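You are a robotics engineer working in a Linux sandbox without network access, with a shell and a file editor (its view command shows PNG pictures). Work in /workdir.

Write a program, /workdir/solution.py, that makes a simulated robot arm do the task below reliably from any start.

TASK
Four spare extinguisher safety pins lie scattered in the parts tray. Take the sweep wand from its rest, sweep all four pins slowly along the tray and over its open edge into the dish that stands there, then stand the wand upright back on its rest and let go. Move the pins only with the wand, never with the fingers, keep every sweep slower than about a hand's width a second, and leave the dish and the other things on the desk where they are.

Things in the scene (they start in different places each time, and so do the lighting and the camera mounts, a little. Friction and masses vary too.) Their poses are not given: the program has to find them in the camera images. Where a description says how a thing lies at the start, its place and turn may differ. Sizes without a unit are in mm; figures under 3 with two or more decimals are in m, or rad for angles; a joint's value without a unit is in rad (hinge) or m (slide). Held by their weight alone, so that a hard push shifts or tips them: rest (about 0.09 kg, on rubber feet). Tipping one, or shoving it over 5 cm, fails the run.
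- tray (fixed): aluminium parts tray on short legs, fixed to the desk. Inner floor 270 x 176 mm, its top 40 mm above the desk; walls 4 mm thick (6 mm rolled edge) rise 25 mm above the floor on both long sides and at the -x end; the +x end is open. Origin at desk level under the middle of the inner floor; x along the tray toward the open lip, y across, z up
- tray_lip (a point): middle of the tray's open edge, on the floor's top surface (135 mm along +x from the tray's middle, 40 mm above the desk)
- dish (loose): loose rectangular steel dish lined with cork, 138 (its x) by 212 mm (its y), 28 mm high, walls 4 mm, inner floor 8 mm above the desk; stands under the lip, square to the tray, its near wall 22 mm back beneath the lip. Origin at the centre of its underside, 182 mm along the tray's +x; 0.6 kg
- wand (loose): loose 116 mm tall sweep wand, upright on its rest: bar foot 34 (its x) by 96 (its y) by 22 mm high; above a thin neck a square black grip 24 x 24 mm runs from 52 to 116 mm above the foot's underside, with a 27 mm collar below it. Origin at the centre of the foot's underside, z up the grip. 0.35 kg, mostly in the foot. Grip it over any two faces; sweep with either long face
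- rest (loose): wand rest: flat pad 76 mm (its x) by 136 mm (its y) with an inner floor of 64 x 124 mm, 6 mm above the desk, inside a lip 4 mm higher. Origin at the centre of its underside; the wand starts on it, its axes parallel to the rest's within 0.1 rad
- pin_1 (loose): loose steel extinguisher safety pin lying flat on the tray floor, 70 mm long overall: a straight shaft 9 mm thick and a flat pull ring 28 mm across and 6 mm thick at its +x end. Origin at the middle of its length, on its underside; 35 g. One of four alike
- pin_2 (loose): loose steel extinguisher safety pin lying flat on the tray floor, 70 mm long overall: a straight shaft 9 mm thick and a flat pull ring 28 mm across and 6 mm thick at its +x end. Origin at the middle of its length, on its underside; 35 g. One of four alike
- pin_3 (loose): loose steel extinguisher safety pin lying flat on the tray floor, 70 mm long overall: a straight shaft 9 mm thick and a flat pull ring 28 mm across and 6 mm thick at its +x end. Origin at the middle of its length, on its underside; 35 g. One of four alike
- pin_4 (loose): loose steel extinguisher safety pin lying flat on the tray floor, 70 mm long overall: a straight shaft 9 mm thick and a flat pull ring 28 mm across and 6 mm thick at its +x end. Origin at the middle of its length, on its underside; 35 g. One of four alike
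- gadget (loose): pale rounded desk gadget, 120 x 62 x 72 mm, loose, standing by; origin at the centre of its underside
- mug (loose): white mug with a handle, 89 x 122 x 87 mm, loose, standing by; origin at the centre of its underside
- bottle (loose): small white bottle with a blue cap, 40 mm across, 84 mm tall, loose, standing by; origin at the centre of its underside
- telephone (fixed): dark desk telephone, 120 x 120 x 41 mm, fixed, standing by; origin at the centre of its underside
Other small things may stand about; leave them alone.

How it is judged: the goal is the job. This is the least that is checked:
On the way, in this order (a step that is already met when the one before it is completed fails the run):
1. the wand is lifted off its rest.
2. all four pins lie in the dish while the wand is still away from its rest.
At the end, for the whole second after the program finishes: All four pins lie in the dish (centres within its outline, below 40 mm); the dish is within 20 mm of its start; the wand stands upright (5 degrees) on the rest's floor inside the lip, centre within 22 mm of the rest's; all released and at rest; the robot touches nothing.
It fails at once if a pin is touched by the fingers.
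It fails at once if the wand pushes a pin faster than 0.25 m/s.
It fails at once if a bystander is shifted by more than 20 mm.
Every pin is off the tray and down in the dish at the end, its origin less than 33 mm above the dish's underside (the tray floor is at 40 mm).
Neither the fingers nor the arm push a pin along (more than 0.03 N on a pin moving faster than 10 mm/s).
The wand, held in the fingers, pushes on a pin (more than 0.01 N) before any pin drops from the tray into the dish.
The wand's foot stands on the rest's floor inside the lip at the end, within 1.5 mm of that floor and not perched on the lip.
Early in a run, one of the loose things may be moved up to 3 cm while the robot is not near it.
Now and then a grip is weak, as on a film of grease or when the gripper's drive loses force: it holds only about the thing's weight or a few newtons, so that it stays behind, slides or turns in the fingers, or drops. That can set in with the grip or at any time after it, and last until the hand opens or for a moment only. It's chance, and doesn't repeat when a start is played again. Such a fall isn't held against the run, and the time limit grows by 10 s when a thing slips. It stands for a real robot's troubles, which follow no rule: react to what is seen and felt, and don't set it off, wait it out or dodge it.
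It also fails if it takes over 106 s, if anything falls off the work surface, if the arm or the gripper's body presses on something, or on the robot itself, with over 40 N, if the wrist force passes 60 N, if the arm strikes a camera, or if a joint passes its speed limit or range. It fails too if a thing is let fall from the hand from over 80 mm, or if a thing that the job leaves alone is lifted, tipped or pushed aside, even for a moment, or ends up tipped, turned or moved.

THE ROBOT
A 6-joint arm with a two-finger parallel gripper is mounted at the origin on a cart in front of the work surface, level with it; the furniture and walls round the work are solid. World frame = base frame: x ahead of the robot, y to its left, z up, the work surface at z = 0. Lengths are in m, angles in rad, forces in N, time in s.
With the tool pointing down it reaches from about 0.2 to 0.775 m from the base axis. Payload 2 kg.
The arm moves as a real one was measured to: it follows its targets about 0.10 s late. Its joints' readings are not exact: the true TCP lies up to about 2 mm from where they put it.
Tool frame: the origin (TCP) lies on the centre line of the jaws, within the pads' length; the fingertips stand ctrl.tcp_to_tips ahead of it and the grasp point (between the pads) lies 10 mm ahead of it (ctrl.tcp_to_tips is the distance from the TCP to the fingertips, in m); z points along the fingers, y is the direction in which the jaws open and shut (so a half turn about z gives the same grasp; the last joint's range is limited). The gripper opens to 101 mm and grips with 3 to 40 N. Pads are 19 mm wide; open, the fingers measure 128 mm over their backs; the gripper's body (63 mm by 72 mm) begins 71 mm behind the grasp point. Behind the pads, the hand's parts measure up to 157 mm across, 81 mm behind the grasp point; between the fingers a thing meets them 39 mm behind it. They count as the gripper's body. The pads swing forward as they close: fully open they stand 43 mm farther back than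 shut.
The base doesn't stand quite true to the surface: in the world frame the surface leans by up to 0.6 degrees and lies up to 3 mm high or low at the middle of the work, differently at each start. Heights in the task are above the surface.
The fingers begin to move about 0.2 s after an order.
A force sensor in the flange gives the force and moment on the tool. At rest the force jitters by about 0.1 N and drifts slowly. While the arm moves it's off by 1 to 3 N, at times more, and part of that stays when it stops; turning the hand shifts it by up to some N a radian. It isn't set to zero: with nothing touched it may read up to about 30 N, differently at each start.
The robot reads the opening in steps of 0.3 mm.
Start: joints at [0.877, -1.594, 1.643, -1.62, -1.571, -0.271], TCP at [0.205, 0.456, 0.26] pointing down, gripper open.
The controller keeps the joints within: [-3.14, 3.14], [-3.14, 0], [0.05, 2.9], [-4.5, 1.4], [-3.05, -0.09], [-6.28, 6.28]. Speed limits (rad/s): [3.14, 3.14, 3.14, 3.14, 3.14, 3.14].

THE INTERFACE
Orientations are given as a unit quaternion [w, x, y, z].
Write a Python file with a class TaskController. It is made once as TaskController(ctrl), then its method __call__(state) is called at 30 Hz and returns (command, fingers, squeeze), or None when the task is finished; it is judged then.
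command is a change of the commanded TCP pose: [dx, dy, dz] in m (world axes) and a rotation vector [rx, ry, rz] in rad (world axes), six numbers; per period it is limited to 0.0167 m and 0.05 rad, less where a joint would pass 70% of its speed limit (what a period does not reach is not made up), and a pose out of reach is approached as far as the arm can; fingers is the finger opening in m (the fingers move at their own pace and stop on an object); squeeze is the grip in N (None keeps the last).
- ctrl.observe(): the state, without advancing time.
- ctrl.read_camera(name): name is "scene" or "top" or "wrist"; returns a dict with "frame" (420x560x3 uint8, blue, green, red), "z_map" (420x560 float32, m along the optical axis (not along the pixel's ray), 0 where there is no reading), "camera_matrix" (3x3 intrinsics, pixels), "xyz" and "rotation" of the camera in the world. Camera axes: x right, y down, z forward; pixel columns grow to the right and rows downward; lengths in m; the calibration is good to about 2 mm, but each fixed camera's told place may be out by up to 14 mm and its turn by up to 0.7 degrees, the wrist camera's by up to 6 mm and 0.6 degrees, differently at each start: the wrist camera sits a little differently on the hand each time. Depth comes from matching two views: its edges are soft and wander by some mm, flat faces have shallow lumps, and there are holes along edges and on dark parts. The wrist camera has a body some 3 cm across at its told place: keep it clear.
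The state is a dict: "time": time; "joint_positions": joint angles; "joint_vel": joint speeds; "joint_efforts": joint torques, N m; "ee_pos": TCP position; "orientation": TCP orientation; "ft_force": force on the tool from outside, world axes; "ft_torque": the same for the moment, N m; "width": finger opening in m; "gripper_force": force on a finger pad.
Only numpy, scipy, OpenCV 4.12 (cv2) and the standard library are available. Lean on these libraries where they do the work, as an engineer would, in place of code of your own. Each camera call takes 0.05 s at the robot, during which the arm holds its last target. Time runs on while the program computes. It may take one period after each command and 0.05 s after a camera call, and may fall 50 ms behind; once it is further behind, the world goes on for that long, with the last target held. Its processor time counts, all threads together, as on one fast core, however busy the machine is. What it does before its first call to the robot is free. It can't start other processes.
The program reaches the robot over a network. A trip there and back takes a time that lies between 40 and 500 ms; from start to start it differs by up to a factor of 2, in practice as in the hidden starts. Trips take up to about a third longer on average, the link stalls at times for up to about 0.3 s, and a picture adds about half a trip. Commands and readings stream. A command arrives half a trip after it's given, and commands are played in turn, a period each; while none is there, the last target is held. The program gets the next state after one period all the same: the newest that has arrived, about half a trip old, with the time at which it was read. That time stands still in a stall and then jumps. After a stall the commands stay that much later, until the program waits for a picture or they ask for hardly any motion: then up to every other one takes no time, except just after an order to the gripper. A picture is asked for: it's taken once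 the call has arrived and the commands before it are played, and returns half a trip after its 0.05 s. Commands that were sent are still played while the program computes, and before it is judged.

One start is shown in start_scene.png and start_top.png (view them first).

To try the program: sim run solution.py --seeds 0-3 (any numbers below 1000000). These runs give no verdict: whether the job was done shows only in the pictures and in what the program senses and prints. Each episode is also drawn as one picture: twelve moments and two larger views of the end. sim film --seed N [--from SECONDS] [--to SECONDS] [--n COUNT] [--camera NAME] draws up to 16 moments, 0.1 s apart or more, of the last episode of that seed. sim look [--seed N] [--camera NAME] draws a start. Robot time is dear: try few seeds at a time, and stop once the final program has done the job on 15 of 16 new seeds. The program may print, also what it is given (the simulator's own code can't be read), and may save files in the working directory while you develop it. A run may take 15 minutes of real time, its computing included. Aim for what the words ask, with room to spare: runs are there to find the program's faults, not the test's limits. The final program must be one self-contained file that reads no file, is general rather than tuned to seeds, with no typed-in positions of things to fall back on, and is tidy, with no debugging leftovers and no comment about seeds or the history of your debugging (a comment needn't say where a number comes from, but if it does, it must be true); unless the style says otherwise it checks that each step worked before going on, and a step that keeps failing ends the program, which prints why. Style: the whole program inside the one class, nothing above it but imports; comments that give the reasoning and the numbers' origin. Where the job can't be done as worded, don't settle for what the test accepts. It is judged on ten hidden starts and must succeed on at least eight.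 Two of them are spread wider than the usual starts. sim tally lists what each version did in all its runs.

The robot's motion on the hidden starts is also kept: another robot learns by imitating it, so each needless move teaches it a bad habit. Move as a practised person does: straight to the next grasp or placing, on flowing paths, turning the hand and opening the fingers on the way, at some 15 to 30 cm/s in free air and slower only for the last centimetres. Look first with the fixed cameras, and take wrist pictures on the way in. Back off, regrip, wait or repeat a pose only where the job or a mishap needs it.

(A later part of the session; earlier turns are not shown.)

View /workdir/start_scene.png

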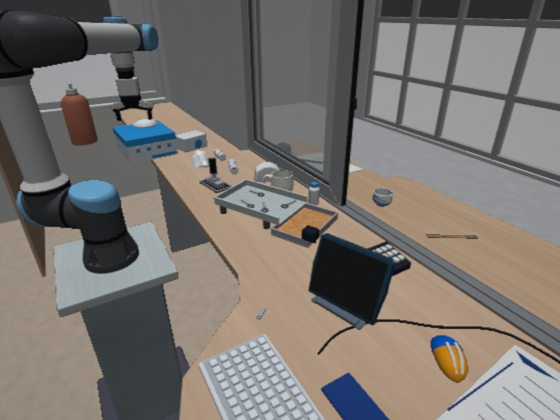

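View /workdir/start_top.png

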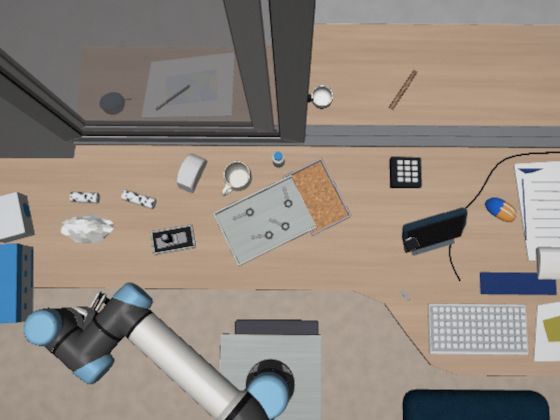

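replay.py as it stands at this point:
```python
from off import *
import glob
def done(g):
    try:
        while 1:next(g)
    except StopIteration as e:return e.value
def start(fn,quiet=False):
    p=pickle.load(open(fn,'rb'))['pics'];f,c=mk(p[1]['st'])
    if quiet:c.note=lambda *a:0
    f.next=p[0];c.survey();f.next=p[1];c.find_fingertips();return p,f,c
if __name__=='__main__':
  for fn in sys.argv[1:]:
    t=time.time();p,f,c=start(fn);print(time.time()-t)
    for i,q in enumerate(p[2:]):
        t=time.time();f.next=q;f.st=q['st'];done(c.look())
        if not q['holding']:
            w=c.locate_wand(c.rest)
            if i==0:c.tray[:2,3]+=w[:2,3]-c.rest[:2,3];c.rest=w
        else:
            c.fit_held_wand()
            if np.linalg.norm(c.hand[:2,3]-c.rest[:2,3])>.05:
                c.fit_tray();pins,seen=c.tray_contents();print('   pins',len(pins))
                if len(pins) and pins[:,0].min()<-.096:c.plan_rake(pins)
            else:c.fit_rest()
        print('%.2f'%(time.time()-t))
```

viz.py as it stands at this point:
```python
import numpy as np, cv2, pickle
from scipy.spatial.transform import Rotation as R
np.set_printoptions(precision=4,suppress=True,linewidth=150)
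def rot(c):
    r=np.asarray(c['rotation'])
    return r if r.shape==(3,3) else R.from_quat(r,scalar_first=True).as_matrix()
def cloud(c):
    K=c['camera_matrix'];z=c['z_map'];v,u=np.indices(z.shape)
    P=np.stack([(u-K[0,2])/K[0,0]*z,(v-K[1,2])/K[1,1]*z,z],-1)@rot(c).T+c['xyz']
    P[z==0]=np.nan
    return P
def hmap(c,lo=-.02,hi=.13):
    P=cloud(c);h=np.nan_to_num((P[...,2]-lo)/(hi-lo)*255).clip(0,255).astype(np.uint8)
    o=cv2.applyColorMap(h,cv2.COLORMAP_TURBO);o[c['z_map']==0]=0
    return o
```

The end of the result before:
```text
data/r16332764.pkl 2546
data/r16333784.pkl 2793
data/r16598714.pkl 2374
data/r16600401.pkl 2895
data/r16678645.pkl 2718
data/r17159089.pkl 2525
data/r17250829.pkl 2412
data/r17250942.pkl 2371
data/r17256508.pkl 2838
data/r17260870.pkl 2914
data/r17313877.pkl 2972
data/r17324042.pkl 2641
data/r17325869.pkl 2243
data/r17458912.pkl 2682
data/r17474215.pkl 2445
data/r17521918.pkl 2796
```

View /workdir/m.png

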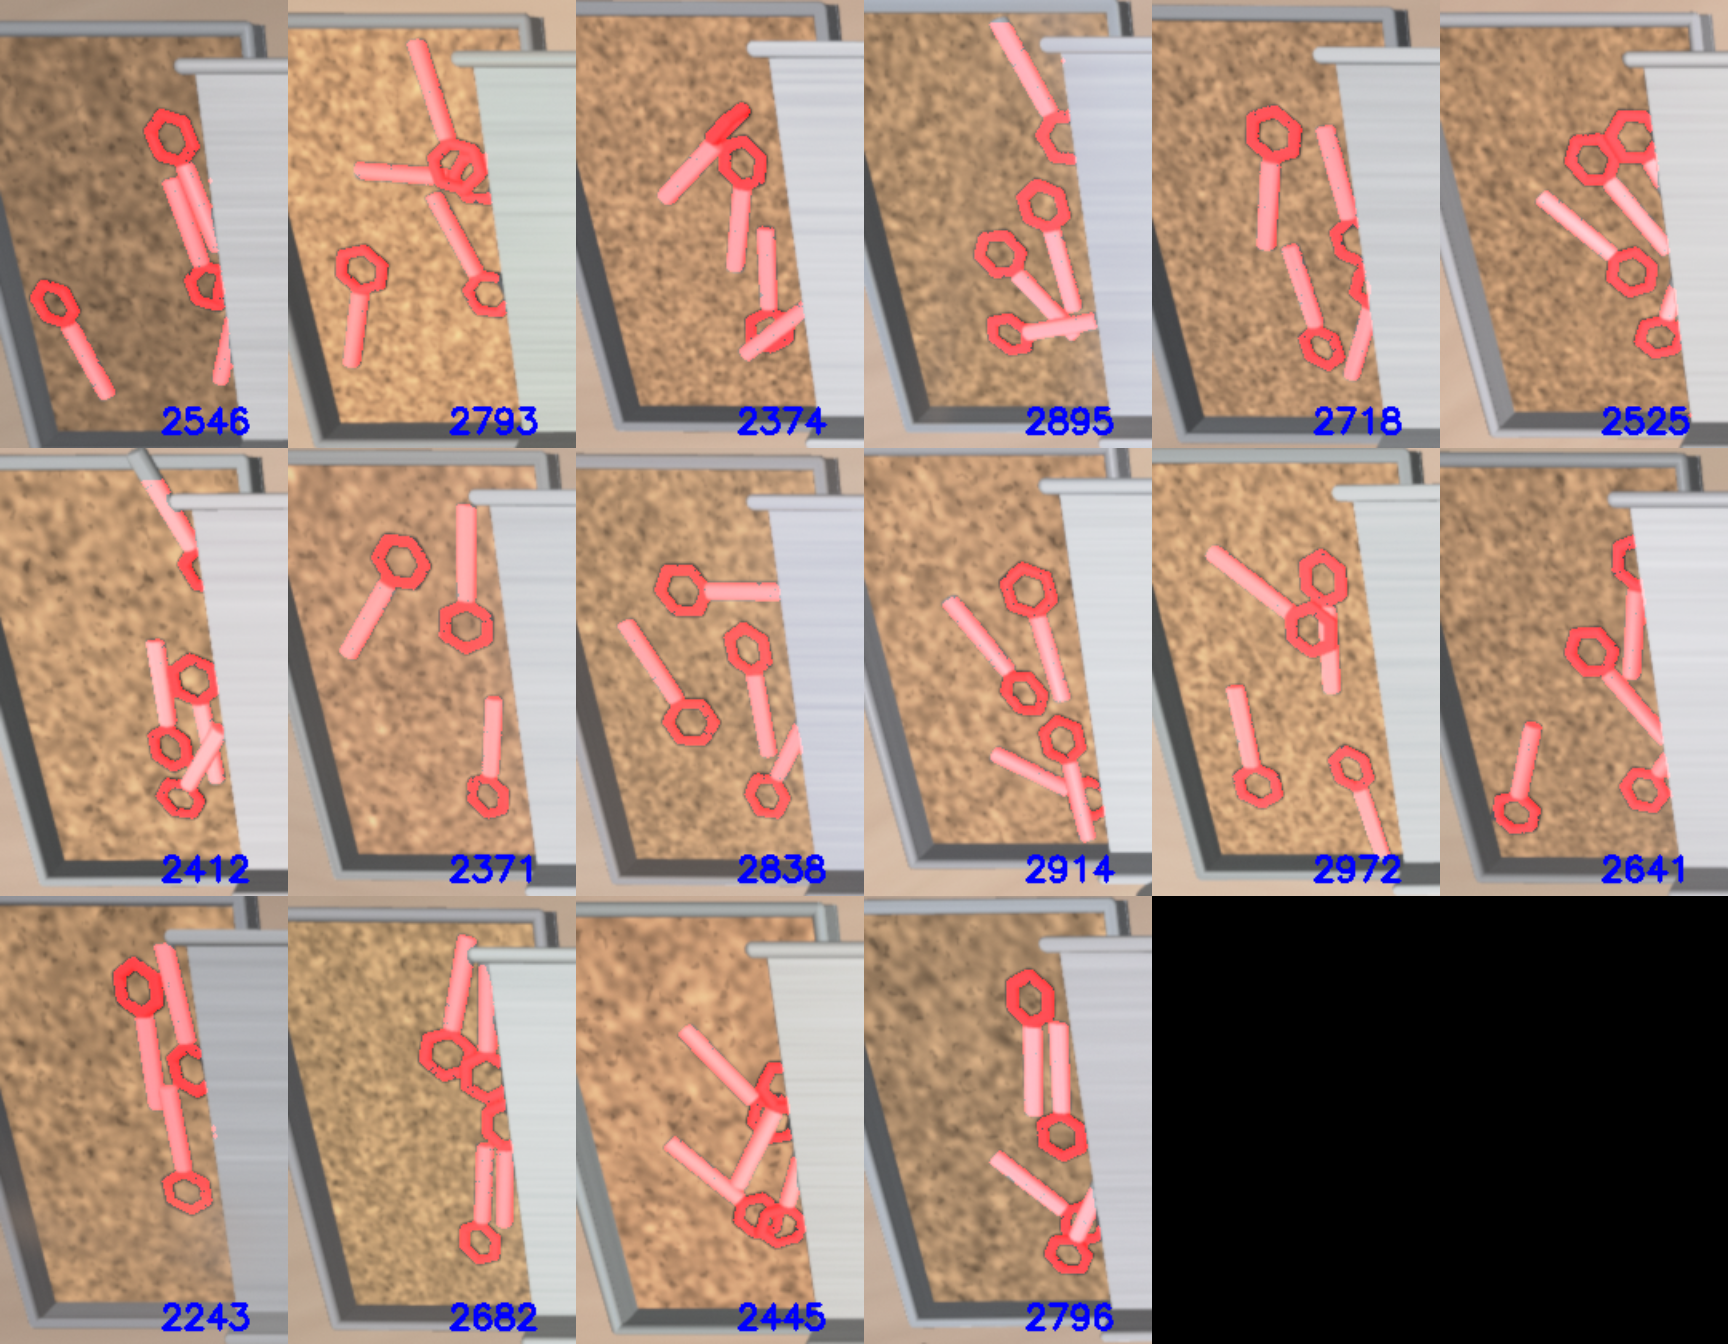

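```bash
cd /workdir; sim film --seed 103 --from 20.8 --to 22.3 --n 16 --camera wrist; cp $(ls -t pics/part*103.png|head -1) m2.png; python3 -c "
import cv2
cv2.imwrite('m.png',cv2.resize(cv2.imread('pics/film_25_103.png')[675:,600:],None,fx=2.5,fy=2.5,interpolation=cv2.INTER_CUBIC))"
```

View /workdir/m.png

View /workdir/m2.png

```text
picture: /workdir/pics/part_4_103.png
```

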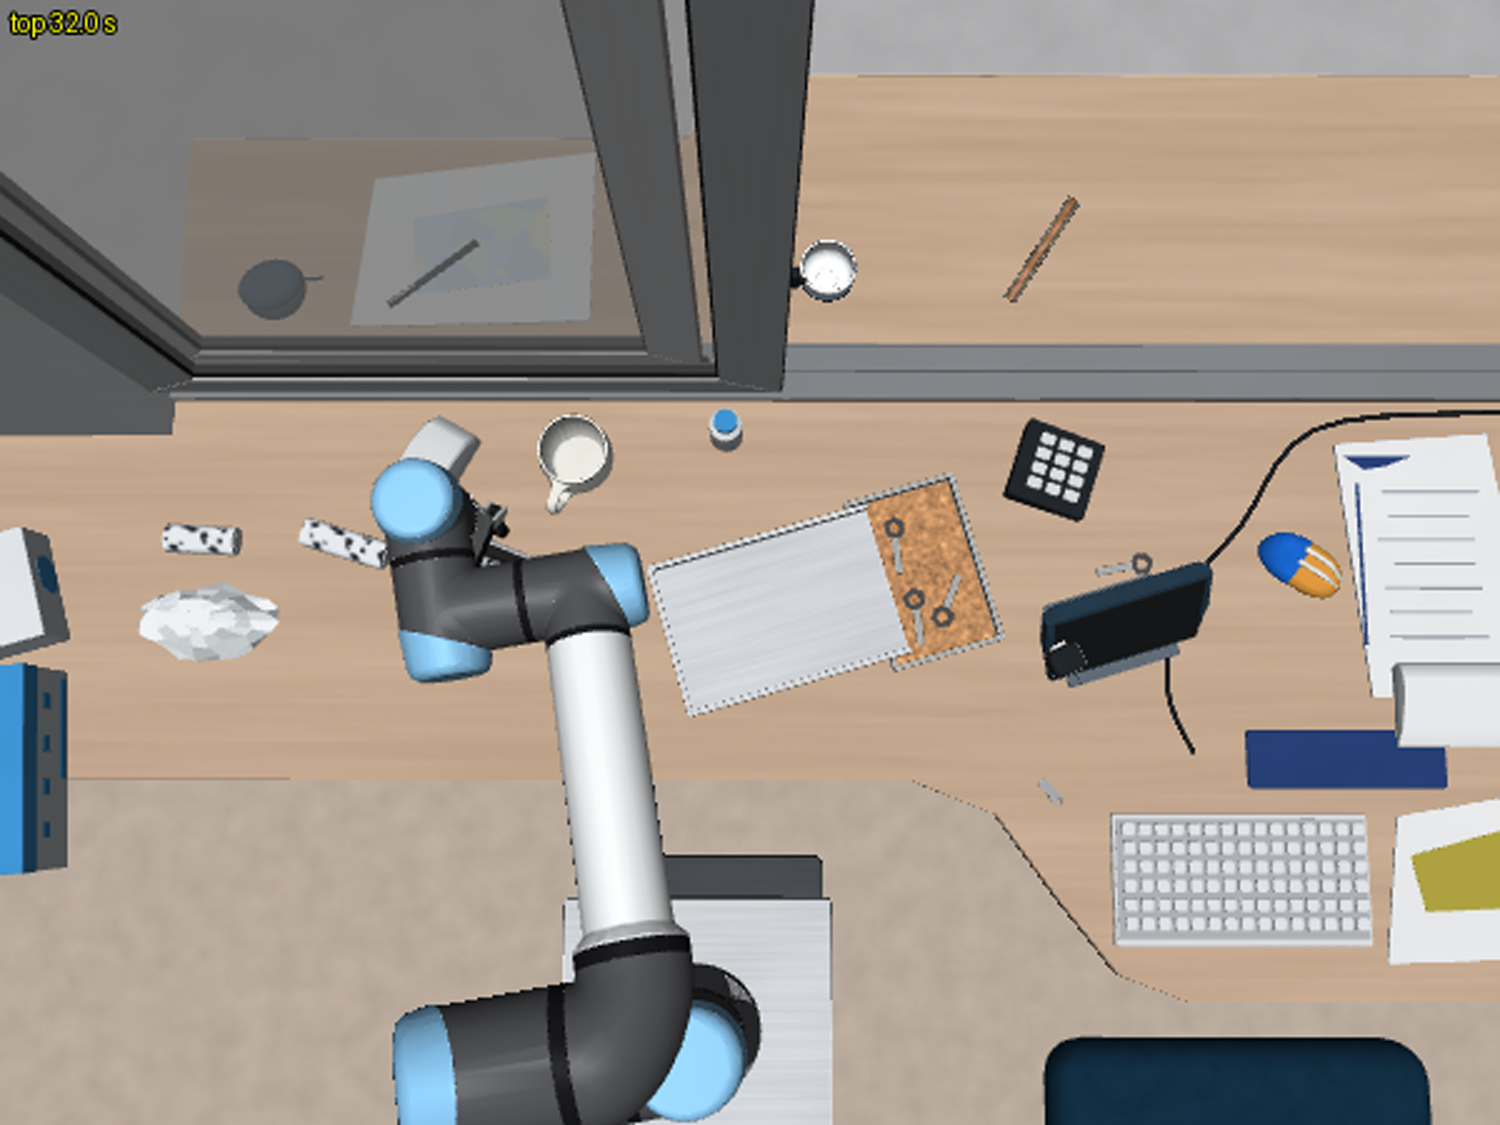

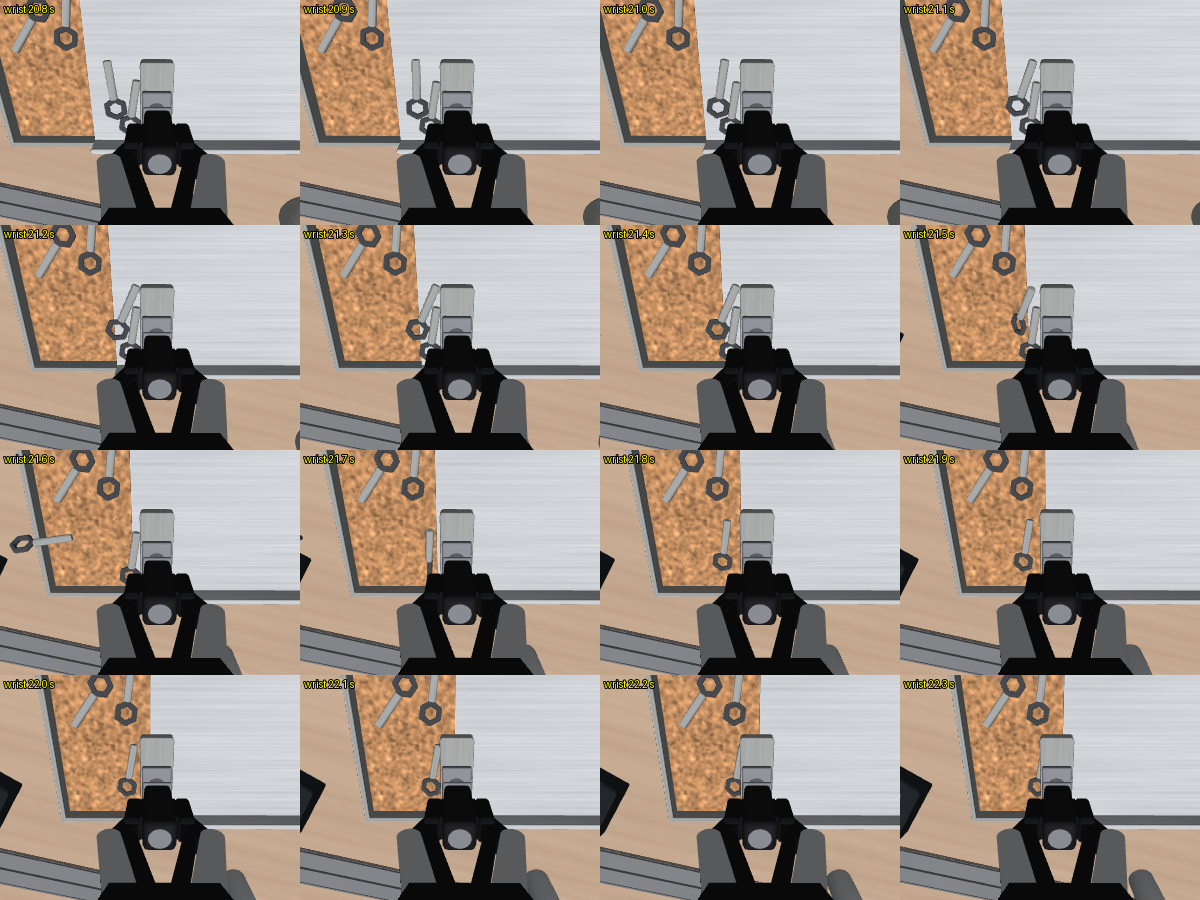

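```bash
cd /workdir; for t in 21.43 21.47 21.50 21.53 21.56 21.59; do sim film --seed 103 --from $t --to $t --n 1 --camera wrist; done; python3 -c "
import cv2,glob,os,numpy as np
F=sorted(glob.glob('pics/part*103.png'),key=os.path.getmtime)[-6:];I=[cv2.imread(f) for f in F];print(I[0].shape)
I=[cv2.resize(a,(640,480)) for a in I]
cv2.imwrite('m.png',np.vstack([np.hstack(I[:3]),np.hstack(I[3:])]))"
```

View /workdir/m.png

```text
picture: /workdir/pics/part_5_103.png
picture: /workdir/pics/part_6_103.png
picture: /workdir/pics/part_7_103.png
picture: /workdir/pics/part_8_103.png
picture: /workdir/pics/part_9_103.png
picture: /workdir/pics/part_10_103.png
(450, 1200, 3)
```

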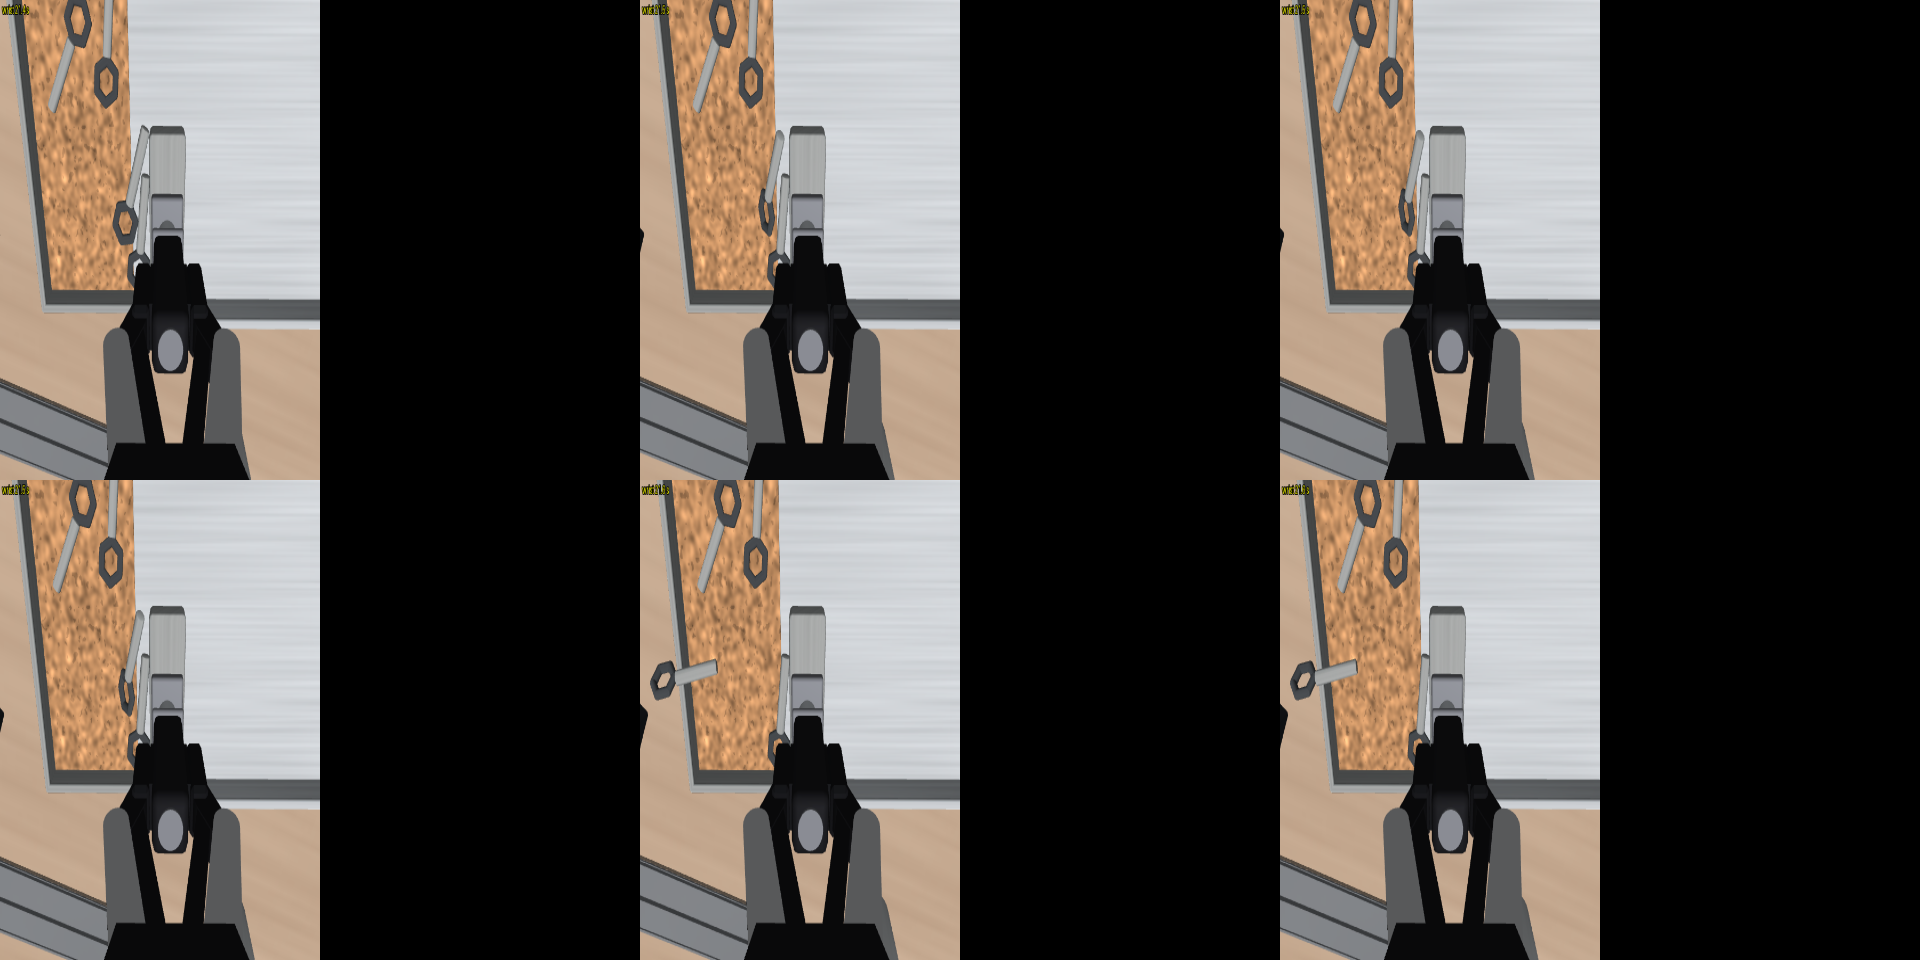

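```bash
cd /workdir; cat > lips.py <<'E'
from replay import *
import subprocess
def lips(pairs,out):
  rows=[]
  for seed,fn in pairs:
    fn=f'data/r{fn}.pkl';L=pickle.load(open(fn,'rb'))['log']
    p,f,c=start(fn,True);f.next=p[2];done(c.look());w=c.locate_wand(c.rest);c.tray[:2,3]+=w[:2,3]-c.rest[:2,3]
    f.next=p[-3];done(c.look());c.fit_tray()
    P=c.local(c.tray,np.array([l['ee_pos'] for l in L]));t=[l['time'] for l in L];row=[]
    for i in range(1,len(P)):
        if P[i-1,0]<.08<=P[i,0] and P[i,2]<.103:
            o=subprocess.run(f'sim film --seed {seed} --from {t[i]:.1f} --to {t[i]+1.2:.1f} --n 4 --camera wrist',shell=True,capture_output=True,text=True).stdout.split()[-1]
            a=cv2.imread(o);row+=[a[20:310,150:300],a[20:310,750:900],a[470:760,620:920][:,:290]]
    row=np.hstack(row)[:,:1180];row=np.pad(row,((0,0),(0,1180-row.shape[1]),(0,0)));cv2.putText(row,str(seed),(0,25),0,1,(0,0,255),2);rows.append(cv2.resize(row,None,fx=.83,fy=.83))
  rows+=[rows[0]*0]*(len(rows)%2)
  cv2.imwrite(out,np.vstack([np.hstack(rows[i:i+2]) for i in range(0,len(rows),2)]))
if __name__=='__main__':lips([a.split(':') for a in sys.argv[1:]],'m.png')
E
python3 lips.py 0:16332764 1:16333784 37:16598714 36:16600401 26:16678645 11:17159089 101:17250829 103:17250942 100:17256508 102:17260870 105:17313877 104:17324042 106:17325869 108:17458912 110:17474215 107:17521918
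```

View /workdir/m.png

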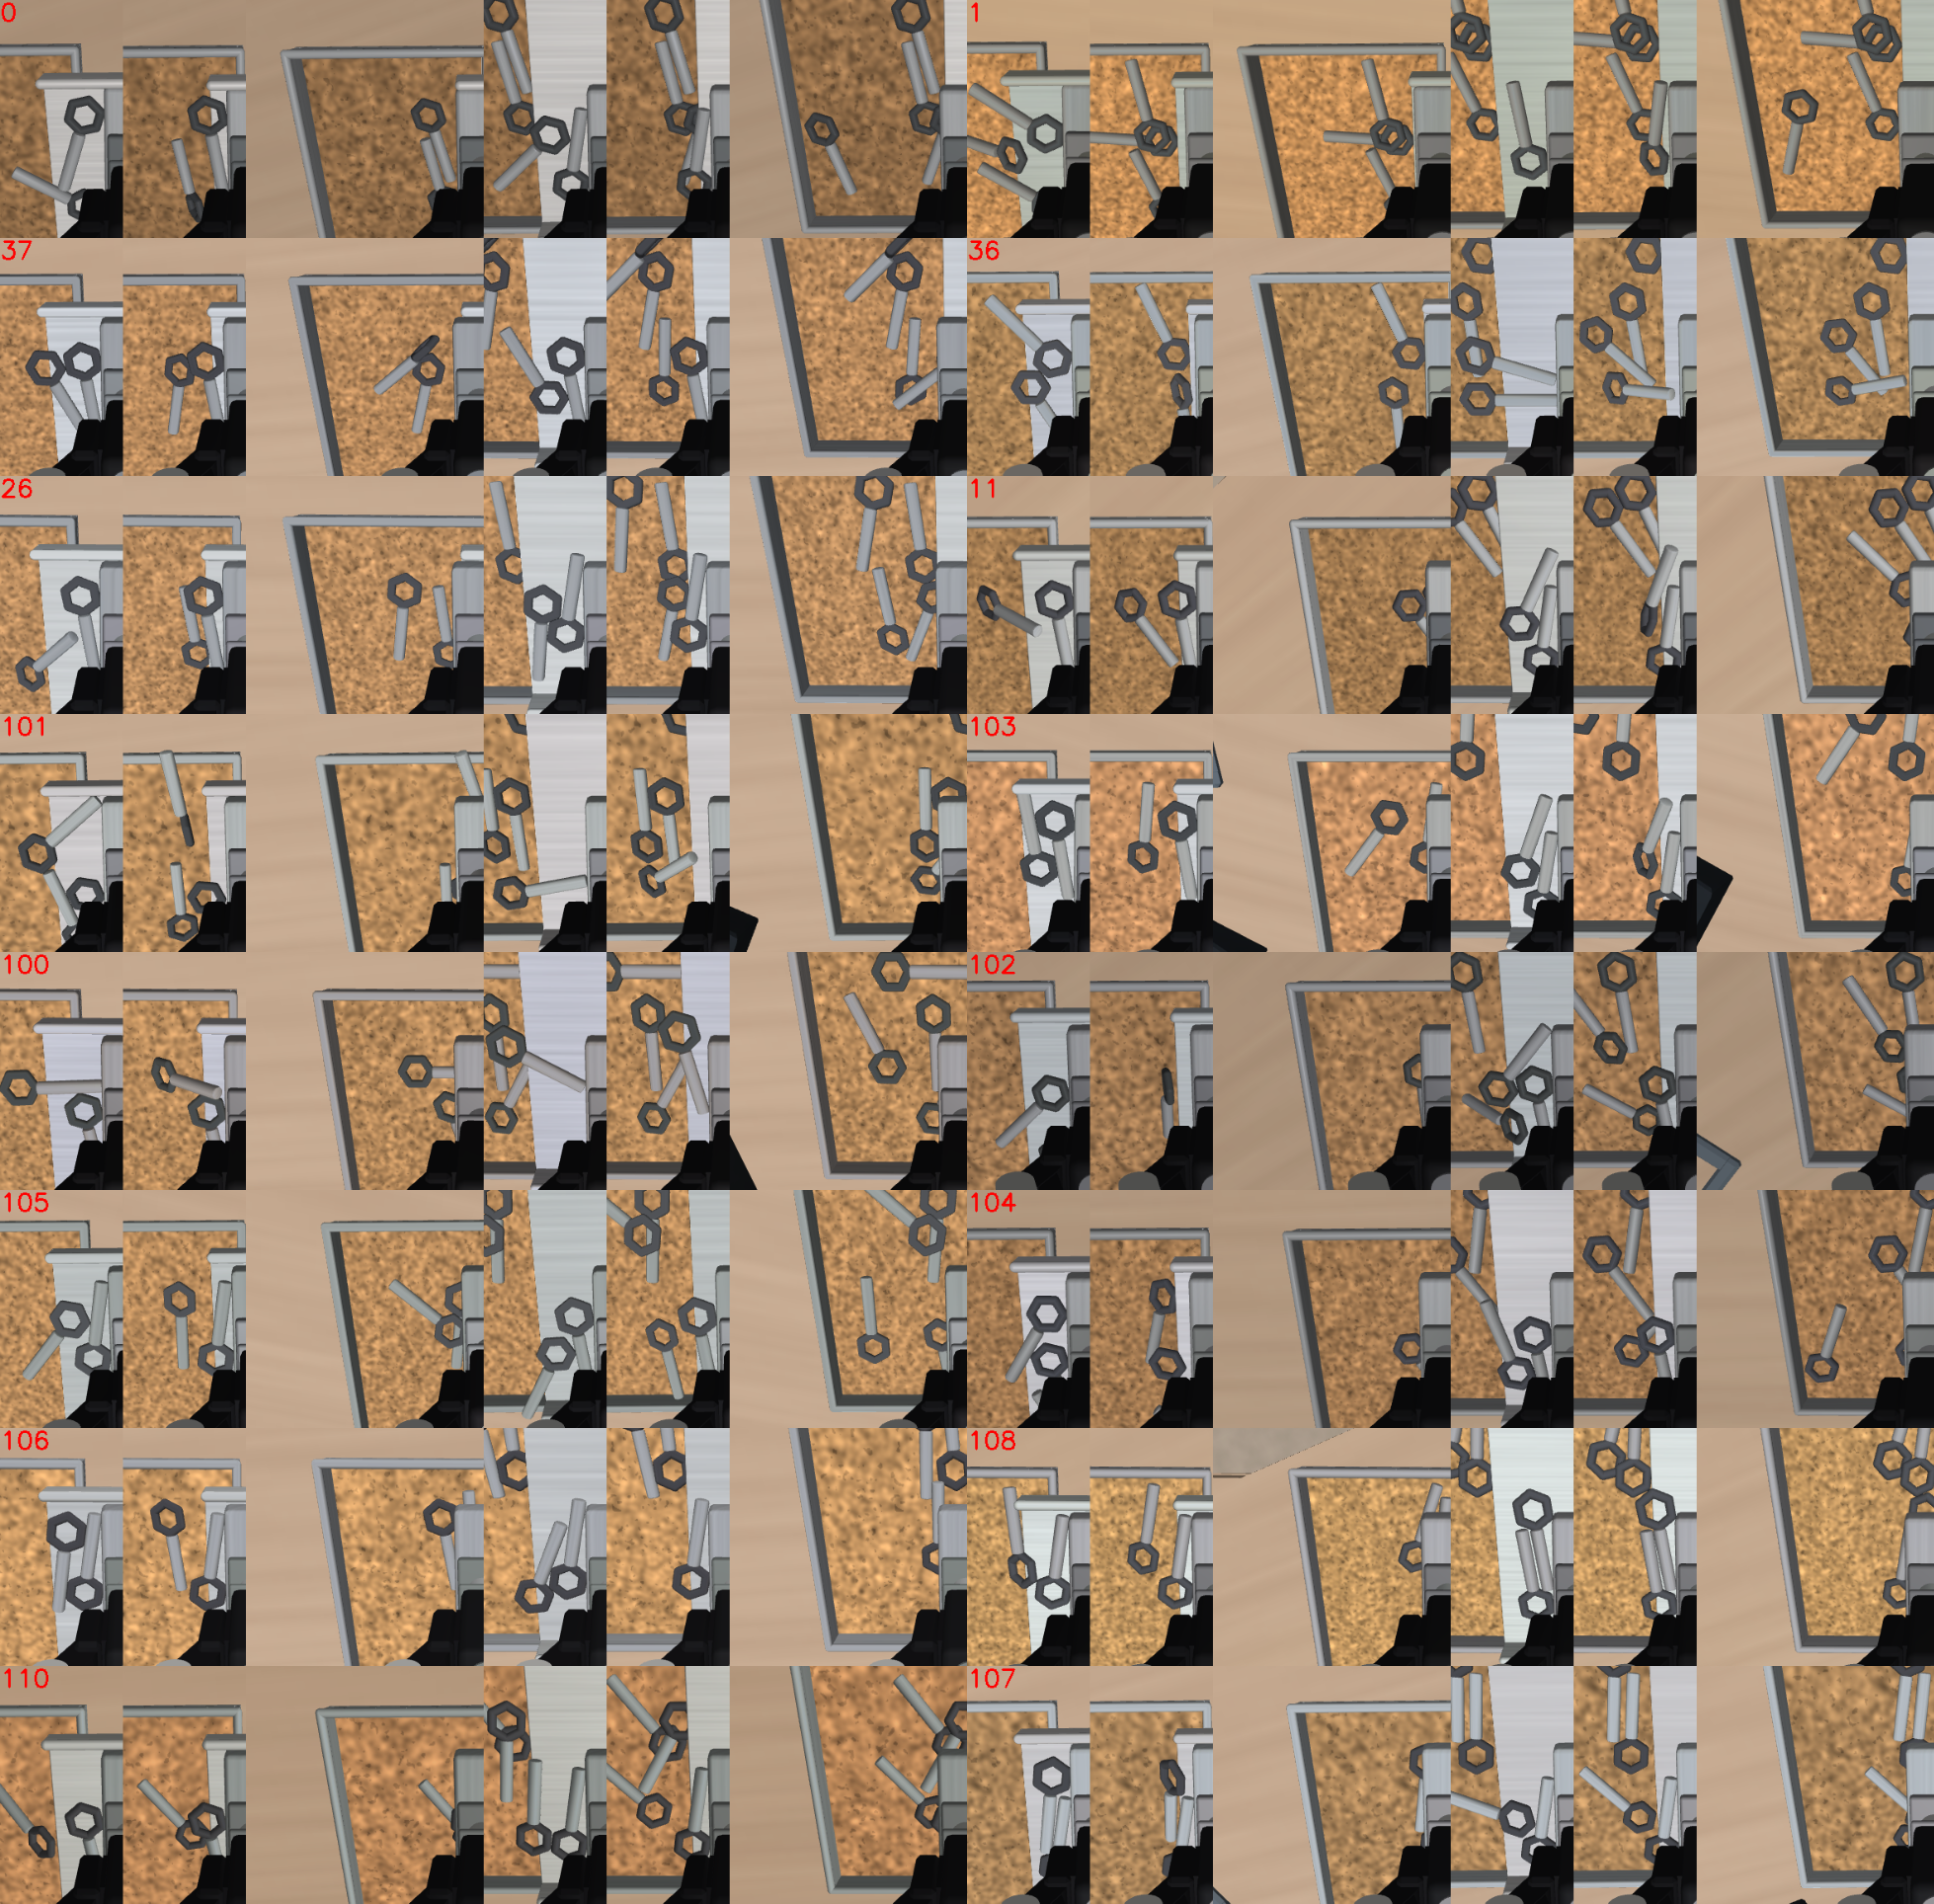

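```bash
cd /workdir; which gcc cc g++ clang tcc; python3 -c "import numba" ; python3 -c "
from viz import *
p=pickle.load(open('data/r16425055.pkl','rb'))['pics'];q=pickle.load(open('data/r17325869.pkl','rb'))['pics']
a=cv2.resize(q[2]['frame'][240:420,60:330],None,fx=3.5,fy=3.5,interpolation=cv2.INTER_CUBIC)
s=pickle.load(open('data/p3.pkl','rb'))['scene']['frame']
b=cv2.resize(s[195:255,245:335],(945,630),interpolation=cv2.INTER_CUBIC)
cv2.imwrite('m.png',np.vstack([np.hstack([a,b]),np.hstack([cv2.resize(p[4]['frame'][80:260,160:430],(945,630),interpolation=cv2.INTER_CUBIC),cv2.resize(p[-1]['frame'][0:280,70:490],(945,630),interpolation=cv2.INTER_CUBIC)])]))"
```

View /workdir/m.png

```text
which: no gcc in (/usr/local/sbin:/usr/local/bin:/usr/sbin:/usr/bin:/sbin:/bin)
which: no cc in (/usr/local/sbin:/usr/local/bin:/usr/sbin:/usr/bin:/sbin:/bin)
which: no g++ in (/usr/local/sbin:/usr/local/bin:/usr/sbin:/usr/bin:/sbin:/bin)
which: no clang in (/usr/local/sbin:/usr/local/bin:/usr/sbin:/usr/bin:/sbin:/bin)
which: no tcc in (/usr/local/sbin:/usr/local/bin:/usr/sbin:/usr/bin:/sbin:/bin)
Traceback (most recent call last):
  File "<string>", line 1, in <module>
    import numba
ModuleNotFoundError: No module named 'numba'
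```

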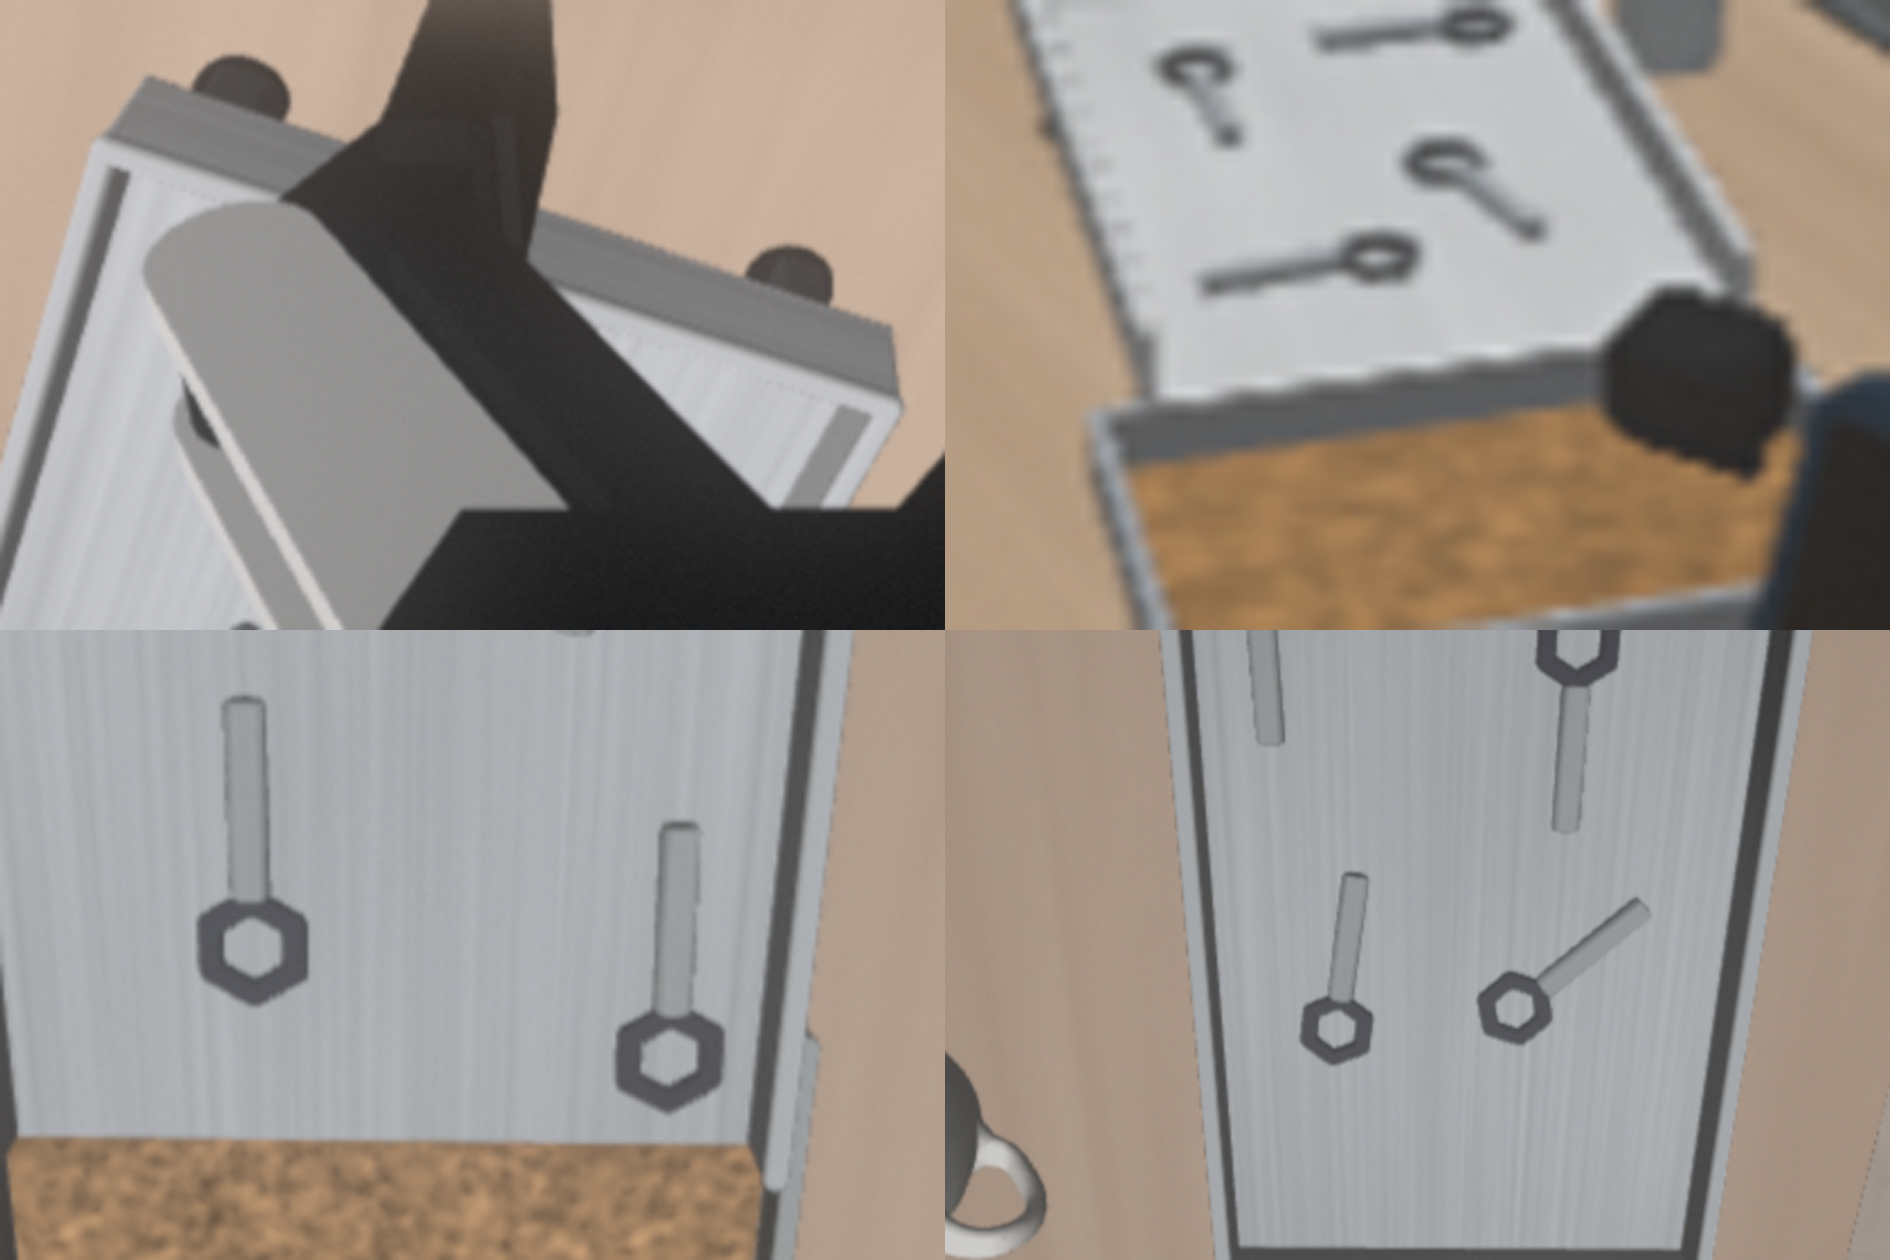

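```bash
cd /workdir; cat > drop.py <<'E'
import numpy as np,itertools,sys
from scipy.spatial.transform import Rotation as R
th=float(sys.argv[1]);mu_t=float(sys.argv[2])
a=np.arange(28)*2*np.pi/28
S=np.vstack([np.c_[.021+.0113*np.cos(a),.0113*np.sin(a),0*a+.003],np.c_[np.linspace(-.031,.008,16),np.zeros(16),np.full(16,.0045)]]);r=np.r_[[.003]*28,[.0045]*16]
w=np.r_[[.45/28]*28,[.55/16]*16];com=w@S;S=S-com;I=sum(wi*((s@s+.4*ri**2)*np.eye(3)-np.outer(s,s)) for wi,s,ri in zip(w,S,r));Ii=np.linalg.inv(I)
A=np.arange(-90,91,5);V=[.015,.03,.05,.08,.12];cases=np.array(list(itertools.product(V,A)));n=len(cases);v0=cases[:,0]
M=R.from_euler('z',np.radians(90-cases[:,1])[:,None]).as_matrix();p=np.c_[np.full(n,-.001),np.zeros(n),np.full(n,.04+com[2])];v=np.c_[v0,0*v0,0*v0];om=np.zeros((n,3))
boxes=[((-.1,.04-th/2),(.1,th/2),mu_t),((0,-.042),(1,.05),.8),((-.02,.014),(.002,.014),.4)]
dt=5e-5;k=4e4;wedge=np.zeros(n);gapmin=np.full(n,1.);t0=np.full(n,9.);push=np.ones(n,bool);spin=np.zeros(n)
for i in range(11000):
    d=np.einsum('nij,sj->nsi',M,S);P=p[:,None]+d;F=np.zeros((n,3));T=np.zeros((n,3));N=[]
    for j,(c,h,mu) in enumerate(boxes):
        e=P[...,::2]-c;e=e-np.clip(e,np.negative(h),h);L=np.sqrt((e*e).sum(-1))+1e-12;pen=r-L
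        if j==0:g=-pen[:,:28].max(1)
        bi,si=np.nonzero(pen>0);nn=np.zeros((len(bi),3));nn[:,::2]=e[bi,si]/L[bi,si,None];arm=d[bi,si]-nn*r[si,None];u=v[bi]+np.cross(om[bi],arm);un=(u*nn).sum(1);ut=u-un[:,None]*nn
        fn=np.maximum(k*pen[bi,si]*(1-3*un),0);f=fn[:,None]*(nn-mu*ut/np.sqrt((ut*ut).sum(1)+1e-4)[:,None])
        np.add.at(F,bi,f);np.add.at(T,bi,np.cross(arm,f));N.append(np.bincount(bi,fn*(si<28),n))
    hit=(N[1]>0)&(t0>8);t0[hit]=i*dt;spin[hit]=np.linalg.norm(om[hit],axis=1)
    act=(i*dt-t0>=0)&(i*dt-t0<.05)&(N[1]>0);gapmin[act]=np.minimum(gapmin,g)[act];wedge=np.maximum(wedge,np.minimum(N[0],N[1]))
    push&=M[:,2,2]>np.cos(np.radians(20));F[:,2]-=9.81;F[:,0]+=push*np.clip((v0-v[:,0])*2000,0,10);T[:,2]-=push*om[:,2]*.3
    v+=F*dt;wb=np.einsum('nji,nj->ni',M,om);wb+=dt*(np.einsum('nji,nj->ni',M,T)-np.cross(wb,wb@I))@Ii;om=np.einsum('nij,nj->ni',M,wb);p+=v*dt;M=R.from_rotvec(om*dt).as_matrix()@M
np.set_printoptions(linewidth=250);print('thick',th,'mu',mu_t,'com',com);print('ang ',A)
for nm,x in(('gap mm',np.clip(gapmin*1e3,-9,99)),('wedge g',wedge/9.81),('end x',p[:,0]*1e3)):
    print(nm)
    for vv,row in zip(V,x.reshape(len(V),-1)):print('%.3f'%vv,''.join('%4d'%round(q) for q in row))
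E
export OMP_NUM_THREADS=1 OPENBLAS_NUM_THREADS=1; (python3 drop.py .004 .3 >o1 & python3 drop.py .008 .3 > o2 & python3 drop.py .004 .55 >o3 & wait); cat o1 o2 o3
```

```text
thick 0.004 mu 0.3 com [ 3.12500000e-03 -6.77626358e-20  3.82500000e-03]
ang  [-90 -85 -80 -75 -70 -65 -60 -55 -50 -45 -40 -35 -30 -25 -20 -15 -10  -5   0   5  10  15  20  25  30  35  40  45  50  55  60  65  70  75  80  85  90]
gap mm
0.015   99  99  99   7   9   7   7   8   8   6   5   6   8   5   5   7  11  13  11   5   7   8   9   9  10  10  10  11  11  11  11  11  11  11  11  11  11
0.030   99  99  99   8   7   7   6   7   5   6   6   5   7   5   6   7  10  12  11   6   7   8   9  10  10  10  10  10  10  10  10  11  10  11  11  12  12
0.050   99  99  99   7   8   8   6   8   6   6   6   5   9   8   7   9  11  13  14   6   6   8   9   9   9  10  10   9   9   9   9   9   9  10  10  11  11
0.080   99  99  99   6   7   8   9   7   7   6   7  12  16  17  11  13  14  16  11   8   7   6   7   8   9   9  10  10  10  11  11  12  12  12  13  13  13
0.120   99  99  99   5   7   6   7   6   8   7   7  12   9  11  12  13  13  11   9   9   8   8   7   8  10  11  11  12  12  13  14  15  15  16  16  16  16
wedge g
0.015    0   0   0   0   0   0   0   0   0   0   0   0   0   0   0   0   0   0   0   0   0   0   0   0   0   0   0   0   0   0   0   0   0   0   0   0   0
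0.030    0   0   0   0   0   0   0   0   0   0   0   0   0   0   0   0   0   0   0   0   0   0   0   0   0   0   0   0   0   0   0   0   0   0   0   0   0
0.050    0   0   0   0   0   0   0   0   0   0   0   0   0   0   0   0   0   0   0   0   0   0   0   0   0   0   0   0   0   0   0   0   0   0   0   0   0
0.080    0   0   0   0   0   0   0   0   0   0   0   0   0   0   0   0   0   0   0   0   0   0   0   0   0   0   0   0   0   0   0   0   0   0   0   0   0
0.120    0   0   0   0   0   0   0   0   0   0   0   0   0   0   0   0   0   0   0   0   0   0   0   0   0   0   0   0   0   0   0   0   0   0   0   0   0
end x
0.015   11  11  12  22  24  11  10  39  38   8   7   8  31  29  31  25  28  26  25  24  24  23  26  45  42  22  22  20  45  27   6  13  18  20  10  10  10
0.030    8  10  18  18  35  10   9  10   6   7   6   4  33  30  30  27  24  24  24  22  23  22  28  45  37  16  19  43  29  27   5   9  16  19  12  10  10
0.050   11  11  21  13  13  12   9  12   9   7   6   5  34  35  26  27  26  24  23  22  23  24  26  20  37  16  42  22  25  27   2   4  14  18  12  10  10
0.080   12  12  13  16  13  14  14  10  38   8   6  38  25  42  13  18  18  18  22  22  24  29  24  25  24  25  26   5   5  12  15  19  20  20  14  11  11
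0.120   14  15  15  21  14  13  13  10  39  35   8  31  26  26  25  27  23  27  28  25  30  29   2   5   3   4   4  14  16  19  18  21  22  23  15  15  15
thick 0.008 mu 0.3 com [ 3.12500000e-03 -6.77626358e-20  3.82500000e-03]
ang  [-90 -85 -80 -75 -70 -65 -60 -55 -50 -45 -40 -35 -30 -25 -20 -15 -10  -5   0   5  10  15  20  25  30  35  40  45  50  55  60  65  70  75  80  85  90]
gap mm
0.015   99  99  99   6   8   5   5   7   7   5   2   3   6   4   4   6  10  11  10   5   6   7   7   8   8   8   8   9   9  10  10  10  10  10  10  10  10
0.030   99  99  99   6   6   5   5   5   4   6   5   4   6   4   5   6   9  10  10   5   6   7   7   8   8   8   8   8   9   9   9   9   9  10  10  10  10
0.050   99  99  99   6   5   6   4   6   4   5   5   1   9   7   6   8   9  11  12   6   5   6   7   7   8   8   8   8   8   8   8   8   8   8   9   9   9
0.080   99  99  99   4   5   6   6   5   6   5   7  11  13  13   9  10  10  13   8   7   6   5   7   7   8   8   9   9   9  10  10  10  11  10  11  11  11
0.120   99  99  99   3   5   4   5   4   7   6   7  11   6   8  10  11  11  10   8   9   7   7   6   7   9  10  11  10  11  12  13  13  14  14  15  15  15
wedge g
0.015    0   0   0   0   0   0   0   0   0   0   0   0   0   0   0   0   0   0   0   0   0   0   0   0   0   0   0   0   0   0   0   0   0   0   0   0   0
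0.030    0   0   0   0   0   0   0   0   2   0   0   0   0   0   0   0   0   0   0   0   0   0   0   0   0   0   0   0   0   0   0   0   0   0   0   0   0
0.050    0   0   0   0   0   0   0   0   0   0   0   0   0   0   0   0   0   0   0   0   0   0   0   0   0   0   0   0   0   0   0   0   0   0   0   0   0
0.080    0   0   0   0   0   0   0   0   0   0   0   0   0   0   0   0   0   0   0   0   0   0   0   0   0   0   0   0   0   0   0   0   0   0   0   0   0
0.120    0   0   0   0   0   0   0   0   0   0   0   0   0   0   0   0   0   0   0   0   0   0   0   0   0   0   0   0   0   0   0   0   0   0   0   0   0
end x
0.015   11  11  12  22  24  11  10  39  38   8   7   8  31  29  31  25  28  26  25  24  24  23  26  45  42  22  22  20  45  27   6  13  18  20  10  10  10
0.030    8  10  18  18  35  10   9  10  14   7   6   5  33  30  30  27  24  24  24  22  23  22  28  45  37  16  19  43  29  27   5   9  16  19  12  10  10
0.050   11  11  21  13  13  12   9  12   9   7   6   5  34  35  26  27  26  24  23  22  23  24  26  20  37  16  42  22  25  27   2   4  14  18  12  10  10
0.080   12  12  13  16  13  14  14  10  38   8   6  38  25  42  13  18  18  18  22  22  24  29  24  25  24  25  26   5   5  12  15  19  20  20  14  11  11
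0.120   14  15  15  21  14  13  13  10  39  35   8  31  26  26  25  27  23  27  28  25  30  29   2   5   3   4   4  14  16  19  18  21  22  23  15  15  15
thick 0.004 mu 0.55 com [ 3.12500000e-03 -6.77626358e-20  3.82500000e-03]
ang  [-90 -85 -80 -75 -70 -65 -60 -55 -50 -45 -40 -35 -30 -25 -20 -15 -10  -5   0   5  10  15  20  25  30  35  40  45  50  55  60  65  70  75  80  85  90]
gap mm
0.015   99  99  99  99  99  99  99  99   6   6   4   4   7   7   5   9   9   8   9   9  10  10   9  10  10  10   9   9   9   8   8   8   8   8   8   8   8
0.030   99  99  99  99  99  99  99   5   6   5   6   4   7   6   6   9   9   9  10  10   9   9  10  10  10  10   9   9   8   8   8   8   8   8   8   8   8
0.050   99  99  99  99  99  99   4   8   5   6   9   4   5   9   8  11  11  11  11  10   9  10  10  10  10  10   9   9   8   8   8   7   7   7   7   7   7
0.080   99  99  99  99  99  99   4   7   6   6   7   5   7   9  10  14  14  15  16  10   9   9  10  10  10  10   9   9   8   8   8   9   9   9  10  10  10
0.120   99  99  99  99  99  99   4   4   6  12   4  11  15  13  10  10   8  13  10   8   7   7   9  10  10  10  10  11  11  11  12  13  14  14  15  15  15
wedge g
0.015    0   0   0   0   0   0   0   0   0   0   0   0   0   0   0   0   0   0   0   0   0   0   0   0   0   0   0   0   0   0   0   0   0   0   0   0   0
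0.030    0   0   0   0   0   0   0   0   0   0   0   0   0   0   0   0   0   0   0   0   0   0   0   0   0   0   0   0   0   0   0   0   0   0   0   0   0
0.050    0   0   0   0   0   0   0   0   0   0   0   0   0   0   0   0   0   0   0   0   0   0   0   0   0   0   0   0   0   0   0   0   0   0   0   0   0
0.080    0   0   0   0   0   0   0   0   0   0   0   0   0   0   0   0   0   0   0   0   0   0   0   0   0   0   0   0   0   0   0   0   0   0   0   0   0
0.120    0   0   0   0   0   0   0   0   0   0   0   0   0   0   0   0   0   0   0   0   0   0   0   0   0   0   0   0   0   0   0   0   0   0   0   0   0
end x
0.015    8   8   6   6   5   5   5  13  20  35  31   3  33  30  28  25  24  22  21  22  21  18  18  15  13  12  12  12  12  15  15  19  22   8   8   8   8
0.030    6   6   6  16  13   5   9  12   5   5  31   3  30  29  25  24  24  19  20  22  22  17  15  14  13  13  13  11  14  15  18  36  17  24   7   7   7
0.050    8   8   6   6   6  10  13  36  33  33  31   3   2  25  22  23  20  22  22  24  20  16  15  13  13  12  12  14  15  16  18  13  23  19  11   7   8
0.080   10   9   8   9  10  11  11  10   9  34  35  32   4  25  22  16  17  17  16  22  24  18  17  16  16  14  14  16  17  15  20  24   3  10  10   9   9
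0.120   14  13  13  14  14  14  25   8   9  30   6  35  28  22  41  41   9  21  25  23  24  26  24  26  41  20  18  45  31  32  10  17  14  12  13  13  13
```

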